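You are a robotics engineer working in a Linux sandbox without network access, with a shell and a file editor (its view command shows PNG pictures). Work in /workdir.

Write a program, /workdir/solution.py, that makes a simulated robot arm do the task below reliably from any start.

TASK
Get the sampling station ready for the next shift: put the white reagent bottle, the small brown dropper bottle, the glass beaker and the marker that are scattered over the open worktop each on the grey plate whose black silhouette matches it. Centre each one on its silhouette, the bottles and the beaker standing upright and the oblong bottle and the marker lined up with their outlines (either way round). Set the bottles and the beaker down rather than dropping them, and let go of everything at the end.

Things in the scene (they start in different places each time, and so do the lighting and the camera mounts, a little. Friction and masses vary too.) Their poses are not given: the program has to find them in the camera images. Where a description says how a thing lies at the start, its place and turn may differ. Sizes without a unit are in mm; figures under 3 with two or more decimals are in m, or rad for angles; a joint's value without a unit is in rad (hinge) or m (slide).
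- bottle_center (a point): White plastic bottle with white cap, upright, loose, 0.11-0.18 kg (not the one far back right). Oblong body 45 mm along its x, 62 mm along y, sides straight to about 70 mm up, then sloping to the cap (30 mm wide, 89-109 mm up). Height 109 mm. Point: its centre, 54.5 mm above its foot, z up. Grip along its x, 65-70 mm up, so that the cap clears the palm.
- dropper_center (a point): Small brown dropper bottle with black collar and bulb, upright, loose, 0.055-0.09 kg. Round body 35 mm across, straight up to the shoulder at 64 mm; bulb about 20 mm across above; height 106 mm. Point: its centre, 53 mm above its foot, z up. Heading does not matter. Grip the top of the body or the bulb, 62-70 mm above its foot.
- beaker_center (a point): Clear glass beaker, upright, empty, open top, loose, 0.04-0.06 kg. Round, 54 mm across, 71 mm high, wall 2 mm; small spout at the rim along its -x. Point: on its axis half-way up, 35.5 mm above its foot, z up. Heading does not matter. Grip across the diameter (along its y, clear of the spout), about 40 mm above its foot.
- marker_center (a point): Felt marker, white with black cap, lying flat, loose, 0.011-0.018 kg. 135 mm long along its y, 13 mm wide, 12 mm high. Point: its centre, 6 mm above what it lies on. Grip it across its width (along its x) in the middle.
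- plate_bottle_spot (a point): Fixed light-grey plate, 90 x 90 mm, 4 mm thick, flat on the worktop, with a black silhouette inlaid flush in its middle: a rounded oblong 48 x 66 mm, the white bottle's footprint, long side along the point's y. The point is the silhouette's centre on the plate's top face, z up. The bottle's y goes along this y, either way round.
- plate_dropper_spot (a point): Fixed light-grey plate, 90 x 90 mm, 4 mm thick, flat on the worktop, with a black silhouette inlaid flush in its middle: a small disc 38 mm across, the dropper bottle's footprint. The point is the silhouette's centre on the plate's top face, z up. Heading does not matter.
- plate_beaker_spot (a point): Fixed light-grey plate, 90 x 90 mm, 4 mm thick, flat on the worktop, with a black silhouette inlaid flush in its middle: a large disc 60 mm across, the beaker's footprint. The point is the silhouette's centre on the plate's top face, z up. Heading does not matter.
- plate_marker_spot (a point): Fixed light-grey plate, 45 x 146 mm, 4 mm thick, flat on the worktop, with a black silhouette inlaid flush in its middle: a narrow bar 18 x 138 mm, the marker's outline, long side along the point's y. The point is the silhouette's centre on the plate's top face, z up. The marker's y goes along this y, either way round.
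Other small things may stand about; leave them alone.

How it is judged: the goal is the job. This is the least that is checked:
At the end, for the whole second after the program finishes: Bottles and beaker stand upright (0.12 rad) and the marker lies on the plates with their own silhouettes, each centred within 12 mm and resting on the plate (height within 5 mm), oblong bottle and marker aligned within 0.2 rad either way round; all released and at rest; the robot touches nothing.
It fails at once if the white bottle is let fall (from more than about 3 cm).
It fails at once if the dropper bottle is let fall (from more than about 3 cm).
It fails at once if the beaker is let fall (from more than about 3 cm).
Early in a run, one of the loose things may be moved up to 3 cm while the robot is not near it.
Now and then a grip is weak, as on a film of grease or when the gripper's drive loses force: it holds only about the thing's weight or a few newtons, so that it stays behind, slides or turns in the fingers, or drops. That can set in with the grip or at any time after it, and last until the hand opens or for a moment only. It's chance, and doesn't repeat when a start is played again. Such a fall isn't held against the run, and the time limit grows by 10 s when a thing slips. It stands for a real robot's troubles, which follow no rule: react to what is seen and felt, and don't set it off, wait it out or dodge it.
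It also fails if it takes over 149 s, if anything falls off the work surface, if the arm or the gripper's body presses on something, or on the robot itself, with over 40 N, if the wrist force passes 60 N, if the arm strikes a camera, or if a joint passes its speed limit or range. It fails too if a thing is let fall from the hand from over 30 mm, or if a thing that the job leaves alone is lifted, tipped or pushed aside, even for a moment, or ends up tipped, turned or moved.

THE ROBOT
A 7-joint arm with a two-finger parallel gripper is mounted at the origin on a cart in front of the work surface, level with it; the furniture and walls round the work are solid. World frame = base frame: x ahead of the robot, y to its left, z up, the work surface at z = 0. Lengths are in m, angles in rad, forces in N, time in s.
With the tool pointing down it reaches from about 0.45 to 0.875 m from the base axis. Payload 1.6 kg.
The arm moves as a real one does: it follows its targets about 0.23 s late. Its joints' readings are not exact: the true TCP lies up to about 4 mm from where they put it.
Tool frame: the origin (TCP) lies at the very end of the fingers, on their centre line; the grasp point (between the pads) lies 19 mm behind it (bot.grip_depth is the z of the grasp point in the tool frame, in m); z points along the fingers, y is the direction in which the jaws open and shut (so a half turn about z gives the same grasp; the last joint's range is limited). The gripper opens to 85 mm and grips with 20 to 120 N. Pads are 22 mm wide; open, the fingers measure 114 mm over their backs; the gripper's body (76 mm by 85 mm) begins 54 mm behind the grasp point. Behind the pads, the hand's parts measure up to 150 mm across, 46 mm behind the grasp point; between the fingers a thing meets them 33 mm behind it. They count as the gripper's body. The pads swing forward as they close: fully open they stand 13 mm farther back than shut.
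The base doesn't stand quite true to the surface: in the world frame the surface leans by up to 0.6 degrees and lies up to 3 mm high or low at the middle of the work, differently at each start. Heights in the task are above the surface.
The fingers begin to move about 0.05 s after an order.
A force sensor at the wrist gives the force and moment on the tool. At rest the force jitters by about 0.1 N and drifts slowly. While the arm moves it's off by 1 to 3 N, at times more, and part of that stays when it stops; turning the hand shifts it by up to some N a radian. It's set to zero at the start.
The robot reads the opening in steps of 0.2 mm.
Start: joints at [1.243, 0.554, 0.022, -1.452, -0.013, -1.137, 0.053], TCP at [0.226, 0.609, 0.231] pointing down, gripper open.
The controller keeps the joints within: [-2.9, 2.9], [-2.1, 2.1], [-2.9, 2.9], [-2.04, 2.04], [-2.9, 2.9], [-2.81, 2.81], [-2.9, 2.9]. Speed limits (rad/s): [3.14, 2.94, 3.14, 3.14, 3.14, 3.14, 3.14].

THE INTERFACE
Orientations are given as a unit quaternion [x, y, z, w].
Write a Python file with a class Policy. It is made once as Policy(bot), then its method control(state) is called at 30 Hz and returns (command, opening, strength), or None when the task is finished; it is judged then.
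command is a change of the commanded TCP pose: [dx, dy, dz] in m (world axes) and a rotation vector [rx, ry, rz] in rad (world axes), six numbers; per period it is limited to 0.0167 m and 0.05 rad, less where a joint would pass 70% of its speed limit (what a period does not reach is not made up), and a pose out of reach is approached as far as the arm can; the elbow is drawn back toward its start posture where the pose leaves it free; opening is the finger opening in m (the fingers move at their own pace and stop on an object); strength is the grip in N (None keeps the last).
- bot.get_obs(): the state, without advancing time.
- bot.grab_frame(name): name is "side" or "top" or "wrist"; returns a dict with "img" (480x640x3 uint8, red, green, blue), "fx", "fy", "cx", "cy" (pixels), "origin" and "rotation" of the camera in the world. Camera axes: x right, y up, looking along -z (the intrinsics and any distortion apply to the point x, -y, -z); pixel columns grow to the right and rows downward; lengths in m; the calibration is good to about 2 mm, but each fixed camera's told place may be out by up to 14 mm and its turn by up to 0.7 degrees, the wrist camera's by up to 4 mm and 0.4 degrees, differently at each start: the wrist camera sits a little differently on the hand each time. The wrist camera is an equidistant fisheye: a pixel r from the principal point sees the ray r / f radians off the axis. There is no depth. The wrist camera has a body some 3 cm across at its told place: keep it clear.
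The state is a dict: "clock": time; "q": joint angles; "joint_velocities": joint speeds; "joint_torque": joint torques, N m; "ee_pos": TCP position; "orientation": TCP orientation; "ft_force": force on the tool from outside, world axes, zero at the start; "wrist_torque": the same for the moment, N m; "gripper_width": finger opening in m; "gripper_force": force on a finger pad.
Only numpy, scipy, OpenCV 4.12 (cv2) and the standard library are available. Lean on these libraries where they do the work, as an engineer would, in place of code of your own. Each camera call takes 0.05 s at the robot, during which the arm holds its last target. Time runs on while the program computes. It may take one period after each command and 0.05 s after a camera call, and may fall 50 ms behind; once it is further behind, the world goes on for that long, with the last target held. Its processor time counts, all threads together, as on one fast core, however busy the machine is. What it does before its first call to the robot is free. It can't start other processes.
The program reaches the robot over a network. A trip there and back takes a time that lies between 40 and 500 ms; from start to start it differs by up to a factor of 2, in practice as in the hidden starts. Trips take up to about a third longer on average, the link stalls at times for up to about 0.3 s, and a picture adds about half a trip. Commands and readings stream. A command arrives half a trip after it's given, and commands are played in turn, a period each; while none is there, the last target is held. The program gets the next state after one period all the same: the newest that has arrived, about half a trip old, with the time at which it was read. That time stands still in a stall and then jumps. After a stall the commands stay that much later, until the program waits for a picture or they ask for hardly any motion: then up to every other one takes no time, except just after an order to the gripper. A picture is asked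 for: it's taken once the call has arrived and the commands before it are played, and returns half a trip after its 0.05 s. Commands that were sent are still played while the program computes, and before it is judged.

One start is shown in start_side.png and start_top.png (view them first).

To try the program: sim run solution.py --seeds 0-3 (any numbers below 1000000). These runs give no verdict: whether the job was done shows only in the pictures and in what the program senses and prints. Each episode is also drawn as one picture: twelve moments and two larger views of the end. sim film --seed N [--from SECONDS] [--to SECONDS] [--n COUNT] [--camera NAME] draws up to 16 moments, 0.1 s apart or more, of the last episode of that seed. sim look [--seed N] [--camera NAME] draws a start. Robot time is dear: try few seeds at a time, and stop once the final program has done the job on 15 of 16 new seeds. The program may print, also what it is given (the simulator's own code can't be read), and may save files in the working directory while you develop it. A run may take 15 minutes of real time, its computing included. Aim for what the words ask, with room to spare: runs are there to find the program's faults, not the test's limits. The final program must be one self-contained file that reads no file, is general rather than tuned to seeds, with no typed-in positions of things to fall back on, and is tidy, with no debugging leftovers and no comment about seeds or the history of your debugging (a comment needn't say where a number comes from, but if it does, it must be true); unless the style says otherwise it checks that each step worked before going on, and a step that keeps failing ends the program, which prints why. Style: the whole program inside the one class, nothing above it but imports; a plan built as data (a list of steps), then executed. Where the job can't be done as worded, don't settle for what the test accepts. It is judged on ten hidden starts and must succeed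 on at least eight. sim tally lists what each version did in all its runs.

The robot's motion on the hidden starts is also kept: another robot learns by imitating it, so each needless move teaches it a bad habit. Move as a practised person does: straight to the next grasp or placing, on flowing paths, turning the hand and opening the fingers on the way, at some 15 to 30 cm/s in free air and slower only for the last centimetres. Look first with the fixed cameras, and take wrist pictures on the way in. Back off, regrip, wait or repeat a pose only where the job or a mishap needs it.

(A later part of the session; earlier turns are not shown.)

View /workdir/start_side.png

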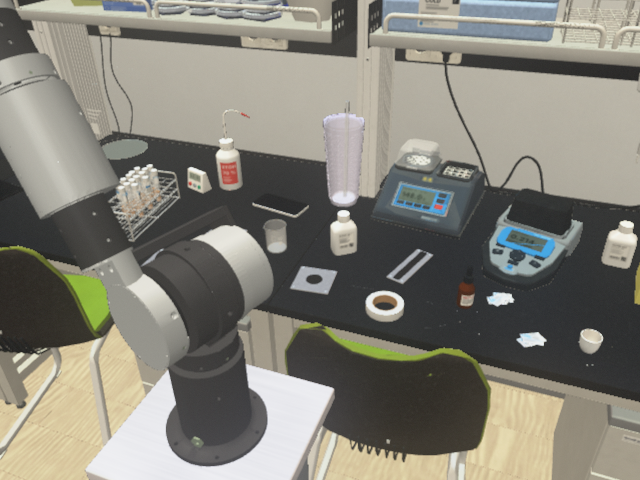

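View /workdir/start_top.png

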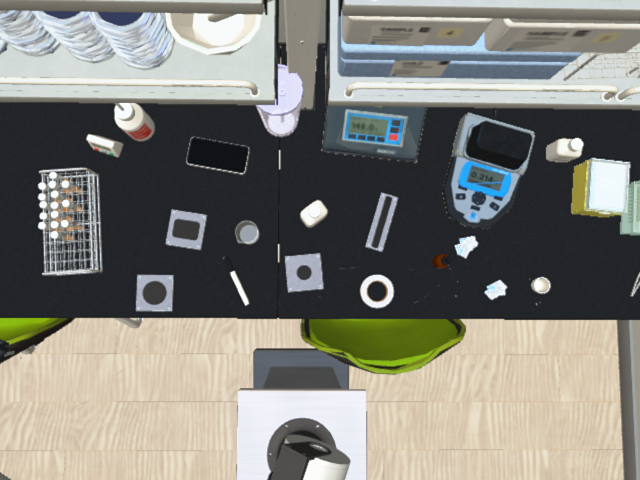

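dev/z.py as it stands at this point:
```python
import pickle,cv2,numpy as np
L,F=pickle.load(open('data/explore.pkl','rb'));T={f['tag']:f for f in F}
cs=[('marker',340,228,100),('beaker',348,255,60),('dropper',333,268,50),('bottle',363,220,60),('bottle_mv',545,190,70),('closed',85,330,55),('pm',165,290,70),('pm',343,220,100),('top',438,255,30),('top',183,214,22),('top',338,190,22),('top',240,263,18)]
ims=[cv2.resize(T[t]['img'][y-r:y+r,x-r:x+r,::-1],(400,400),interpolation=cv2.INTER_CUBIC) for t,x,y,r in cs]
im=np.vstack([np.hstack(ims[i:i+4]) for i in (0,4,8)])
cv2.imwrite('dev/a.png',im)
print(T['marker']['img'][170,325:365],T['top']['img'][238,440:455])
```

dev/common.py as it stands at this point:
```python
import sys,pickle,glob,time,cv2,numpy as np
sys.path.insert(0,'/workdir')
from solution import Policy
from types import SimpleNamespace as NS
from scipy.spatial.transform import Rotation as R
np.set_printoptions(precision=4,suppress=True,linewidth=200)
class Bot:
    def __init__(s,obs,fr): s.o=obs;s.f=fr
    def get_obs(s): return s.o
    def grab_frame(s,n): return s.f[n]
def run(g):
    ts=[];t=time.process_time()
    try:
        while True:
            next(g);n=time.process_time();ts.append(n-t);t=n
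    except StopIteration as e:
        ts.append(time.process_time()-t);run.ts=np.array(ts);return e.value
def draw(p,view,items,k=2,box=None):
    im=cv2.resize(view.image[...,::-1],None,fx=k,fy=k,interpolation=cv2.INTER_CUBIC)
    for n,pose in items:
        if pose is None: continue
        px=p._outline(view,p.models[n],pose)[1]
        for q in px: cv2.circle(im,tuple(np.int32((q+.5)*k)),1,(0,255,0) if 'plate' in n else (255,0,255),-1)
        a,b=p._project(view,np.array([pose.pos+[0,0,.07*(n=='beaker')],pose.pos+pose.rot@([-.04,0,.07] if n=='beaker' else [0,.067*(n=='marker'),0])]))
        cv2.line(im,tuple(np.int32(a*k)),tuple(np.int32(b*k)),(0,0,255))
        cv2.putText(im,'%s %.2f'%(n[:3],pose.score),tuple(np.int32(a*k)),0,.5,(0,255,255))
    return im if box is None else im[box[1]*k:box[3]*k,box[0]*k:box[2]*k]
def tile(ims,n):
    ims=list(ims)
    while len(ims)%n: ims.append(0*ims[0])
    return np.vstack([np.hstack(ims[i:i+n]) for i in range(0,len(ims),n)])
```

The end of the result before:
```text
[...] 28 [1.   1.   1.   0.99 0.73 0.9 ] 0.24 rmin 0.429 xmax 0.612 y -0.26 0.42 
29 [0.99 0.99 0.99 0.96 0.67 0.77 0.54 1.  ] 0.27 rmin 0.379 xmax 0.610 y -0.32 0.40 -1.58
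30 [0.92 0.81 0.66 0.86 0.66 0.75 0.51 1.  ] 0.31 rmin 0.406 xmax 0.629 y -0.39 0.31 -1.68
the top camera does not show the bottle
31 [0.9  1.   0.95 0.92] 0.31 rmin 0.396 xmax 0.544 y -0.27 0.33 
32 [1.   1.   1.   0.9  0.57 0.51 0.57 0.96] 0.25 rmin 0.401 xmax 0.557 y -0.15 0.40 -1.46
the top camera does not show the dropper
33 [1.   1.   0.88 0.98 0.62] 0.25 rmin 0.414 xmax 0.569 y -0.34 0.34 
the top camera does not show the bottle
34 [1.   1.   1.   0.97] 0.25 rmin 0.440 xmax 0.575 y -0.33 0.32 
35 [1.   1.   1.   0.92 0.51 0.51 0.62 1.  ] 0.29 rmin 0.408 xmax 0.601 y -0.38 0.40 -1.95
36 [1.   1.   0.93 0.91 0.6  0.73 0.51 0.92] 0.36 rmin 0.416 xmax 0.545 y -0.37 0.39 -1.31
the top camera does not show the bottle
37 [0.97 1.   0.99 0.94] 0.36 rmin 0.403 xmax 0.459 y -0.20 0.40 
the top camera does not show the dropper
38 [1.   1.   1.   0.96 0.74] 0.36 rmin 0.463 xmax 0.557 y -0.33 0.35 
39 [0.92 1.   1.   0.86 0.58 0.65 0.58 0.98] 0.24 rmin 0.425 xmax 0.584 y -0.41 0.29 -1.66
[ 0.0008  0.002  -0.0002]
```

```bash
cd /workdir; cat > dev/t_w.py <<'E'
from common import *
L,F=pickle.load(open('data/explore.pkl','rb'));T={f['tag']:f for f in F}
b=Bot(F[0]['st'],{'wrist':T['start'],'top':T['top']});p=Policy(b);run(p._survey())
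ims=[]
for f in F[2:14]+F[-2:-1]:
    b.f['wrist']=f;b.o=f['st'];v=p._picture('wrist');run(p._sight_plates(v));print(f['tag'],run.ts.round(3),p.lean,p.warp)
    for n,t in list(p.things.items()):
        if np.linalg.norm(t.pos[:2]-v.origin[:2])<.25:
            r=run(p._find(v,n,p._square(t.pos,.07),p._taken(n)));print('   ',n,t.pos,r and (r.pos,round(r.score,2),round(p._heading(r.rot),3)),run.ts.round(3))
            if r:
                c=p._project(v,r.pos[None]+[0,0,.04*(n!='marker')])[0].astype(int);h=100 if n=='marker' else 66;k=4 if n=='marker' else 6
                c=np.clip(c,h,[640-h,480-h]);ims.append(cv2.resize(draw(p,v,[(n,r)],k,(c[0]-h,c[1]-h,c[0]+h,c[1]+h)),(400,400),interpolation=cv2.INTER_AREA))
for n,q in p.plates.items(): print(n);print(np.array(q.sightings))
cv2.imwrite('dev/a.png',tile(ims[:16],4))
v=p._view(T['top'],False)
cv2.imwrite('dev/b.png',draw(p,v,[(n,run(p._find(v,n,p._square(t.pos,.07),[]))) for n,t in p.things.items()],6,(160,160,460,290)))
E
sed -i 's/cv2.circle(im,tuple(np.int32((q+.5)\*k)),1,/cv2.circle(im,tuple(np.int32((q+.5)*k)),max(1,k\/\/2),/' dev/common.py
python3 dev/t_w.py
```

View /workdir/dev/a.png

View /workdir/dev/b.png

```text
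beaker_mv [0.006 0.   ] [-0.0017  0.0001 -0.0009] [ 0.0047 -0.0205 -0.0001 -0.001 ]
beaker [0.005 0.004 0.   ] [-0.0011  0.0001 -0.0007] [ 0.0045 -0.0181  0.0013 -0.0031]
    beaker [0.5436 0.2966 0.    ] (array([ 0.5437,  0.2959, -0.0012]), np.float64(0.58), np.float64(-0.873)) [0.004 0.001 0.009 0.   ]
pb_mv [0.006 0.001 0.   ] [-0.0011  0.0001 -0.0007] [ 0.0044 -0.0181  0.0015 -0.0028]
    beaker [0.5436 0.2966 0.    ] (array([ 0.5445,  0.2949, -0.0013]), np.float64(0.61), np.float64(-0.873)) [0.004 0.001 0.009 0.   ]
pb [0.005 0.   ] [-0.0012  0.0001 -0.0008] [ 0.0046 -0.018   0.0009 -0.0038]
    beaker [0.5438 0.2964 0.    ] (array([ 0.5466,  0.2928, -0.0014]), np.float64(0.72), np.float64(-0.698)) [0.002 0.001 0.009 0.   ]
pm_mv [0.006 0.004 0.   ] [-0.0012  0.0001 -0.0008] [ 0.0045 -0.0181  0.0011 -0.0034]
    dropper [0.4246 0.165  0.    ] None [0.001 0.    0.   ]
    beaker [0.5437 0.2965 0.    ] (array([ 0.5444,  0.2952, -0.0014]), np.float64(0.62), np.float64(-0.785)) [0.003 0.001 0.009 0.   ]
pm [0.006 0.   ] [-0.0018 -0.0006  0.0006] [ 0.0043 -0.0168  0.0013 -0.0056]
    dropper [0.4246 0.1659 0.    ] (array([ 0.42  ,  0.1672, -0.0017]), np.float64(0.71), np.float64(0.0)) [0.001 0.004 0.   ]
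    beaker [0.5435 0.2971 0.    ] (array([ 0.5416,  0.2994, -0.0016]), np.float64(0.76), np.float64(3.054)) [0.003 0.005 0.   ]
bottle_mv [0.001 0.005 0.   ] [-0.0018 -0.0006  0.0005] [ 0.0044 -0.0163  0.0016 -0.0064]
    bottle [ 0.5911 -0.0717  0.    ] (array([ 0.5834, -0.0885, -0.0019]), np.float64(0.79), np.float64(2.616)) [0.011 0.005 0.   ]
    dropper [0.4247 0.1663 0.    ] None [0.002 0.    0.   ]
    beaker [0.5434 0.2974 0.    ] None [0.002 0.    0.   ]
bottle [0.001 0.005 0.001 0.   ] [-0.0009 -0.0022 -0.002 ] [ 0.0044 -0.0167  0.0017 -0.0054]
    bottle [ 0.5912 -0.0722  0.    ] (array([ 0.584 , -0.0887, -0.0009]), np.float64(0.68), np.float64(2.52)) [0.011 0.007 0.01  0.   ]
marker_mv [0.006 0.004 0.   ] [-0.0007 -0.0027 -0.0026] [ 0.0042 -0.0163  0.001  -0.0062]
    bottle [ 0.5908 -0.0718  0.    ] (array([ 0.5831, -0.0892, -0.0006]), np.float64(0.78), np.float64(2.643)) [0.011 0.005 0.   ]
    marker [ 0.439  -0.3243  0.    ] (array([ 0.4375, -0.3258,  0.0004]), np.float64(1.0), np.float64(-2.013)) [0.006 0.004 0.003]
marker [0.006 0.   ] [-0.0007 -0.0027 -0.0027] [ 0.0042 -0.0162  0.0009 -0.0064]
    marker [ 0.439  -0.3241  0.    ] (array([ 0.4381, -0.3242,  0.0004]), np.float64(1.0), np.float64(-2.022)) [0.006 0.004 0.002]
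dropper_mv [0.006 0.005 0.005 0.   ] [-0.001  -0.0036 -0.0023] [ 0.0038 -0.0167  0.0004 -0.0046]
    bottle [ 0.5905 -0.0724  0.    ] (array([ 0.5832, -0.0897, -0.0009]), np.float64(0.59), np.float64(2.545)) [0.009 0.006 0.009 0.   ]
    dropper [0.4241 0.1662 0.    ] (array([ 0.4198,  0.1756, -0.0009]), np.float64(0.74), np.float64(0.0)) [0.002 0.004 0.   ]
dropper [0.006 0.006 0.   ] [-0.0013 -0.0063 -0.0022] [ 0.0038 -0.0168  0.0003 -0.0044]
    dropper [0.4241 0.1662 0.    ] (array([ 0.4222,  0.1654, -0.0011]), np.float64(0.7), np.float64(0.0)) [0.002 0.004 0.   ]
    beaker [0.5432 0.2975 0.    ] (array([ 0.5433,  0.2977, -0.0021]), np.float64(0.68), np.float64(-0.873)) [0.003 0.001 0.01  0.   ]
closed [0.001 0.005 0.005 0.   ] [-0.0014 -0.0067 -0.0022] [ 0.0038 -0.0167  0.0005 -0.0043]
    bottle [ 0.5905 -0.0724  0.    ] (array([ 0.5827, -0.0903, -0.0015]), np.float64(0.55), np.float64(2.597)) [0.011 0.005 0.   ]
bottle
[[0.482  0.3905 0.0017 0.724  0.002 ]
 [0.4805 0.3925 0.0034 0.7206 0.0019]
 [0.4808 0.3918 0.0026 0.7215 0.0015]
 [0.4828 0.3905 0.0023 0.7233 0.0015]
 [0.4807 0.3919 0.0026 0.7202 0.0015]
 [0.4798 0.3937 0.0017 0.7168 0.0019]]
dropper
[[ 0.4147 -0.0645  0.0069 -0.0761  0.006 ]
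 [ 0.4131 -0.0655  0.0039 -0.0682  0.0014]]
beaker
[[ 0.4586 -0.2033  0.0048  0.0365  0.0021]
 [ 0.4582 -0.2028  0.0043  0.0338  0.0017]
 [ 0.4582 -0.2019  0.0041  0.0332  0.0024]
 [ 0.4576 -0.2048  0.003   0.0384  0.0016]
 [ 0.4579 -0.2053  0.0035  0.0413  0.0104]]
marker
[[ 0.5867  0.1557  0.0033  1.5477  0.0059]
 [ 0.5862  0.1571  0.0018  1.5371  0.0014]
 [ 0.5861  0.1582  0.0023  1.5311  0.0015]
 [ 0.586   0.16    0.0003  1.5236  0.0024]
 [ 0.5871  0.1556 -0.0013  1.5396  0.0016]
 [ 0.5857  0.1591  0.0011  1.5246  0.0019]]
```

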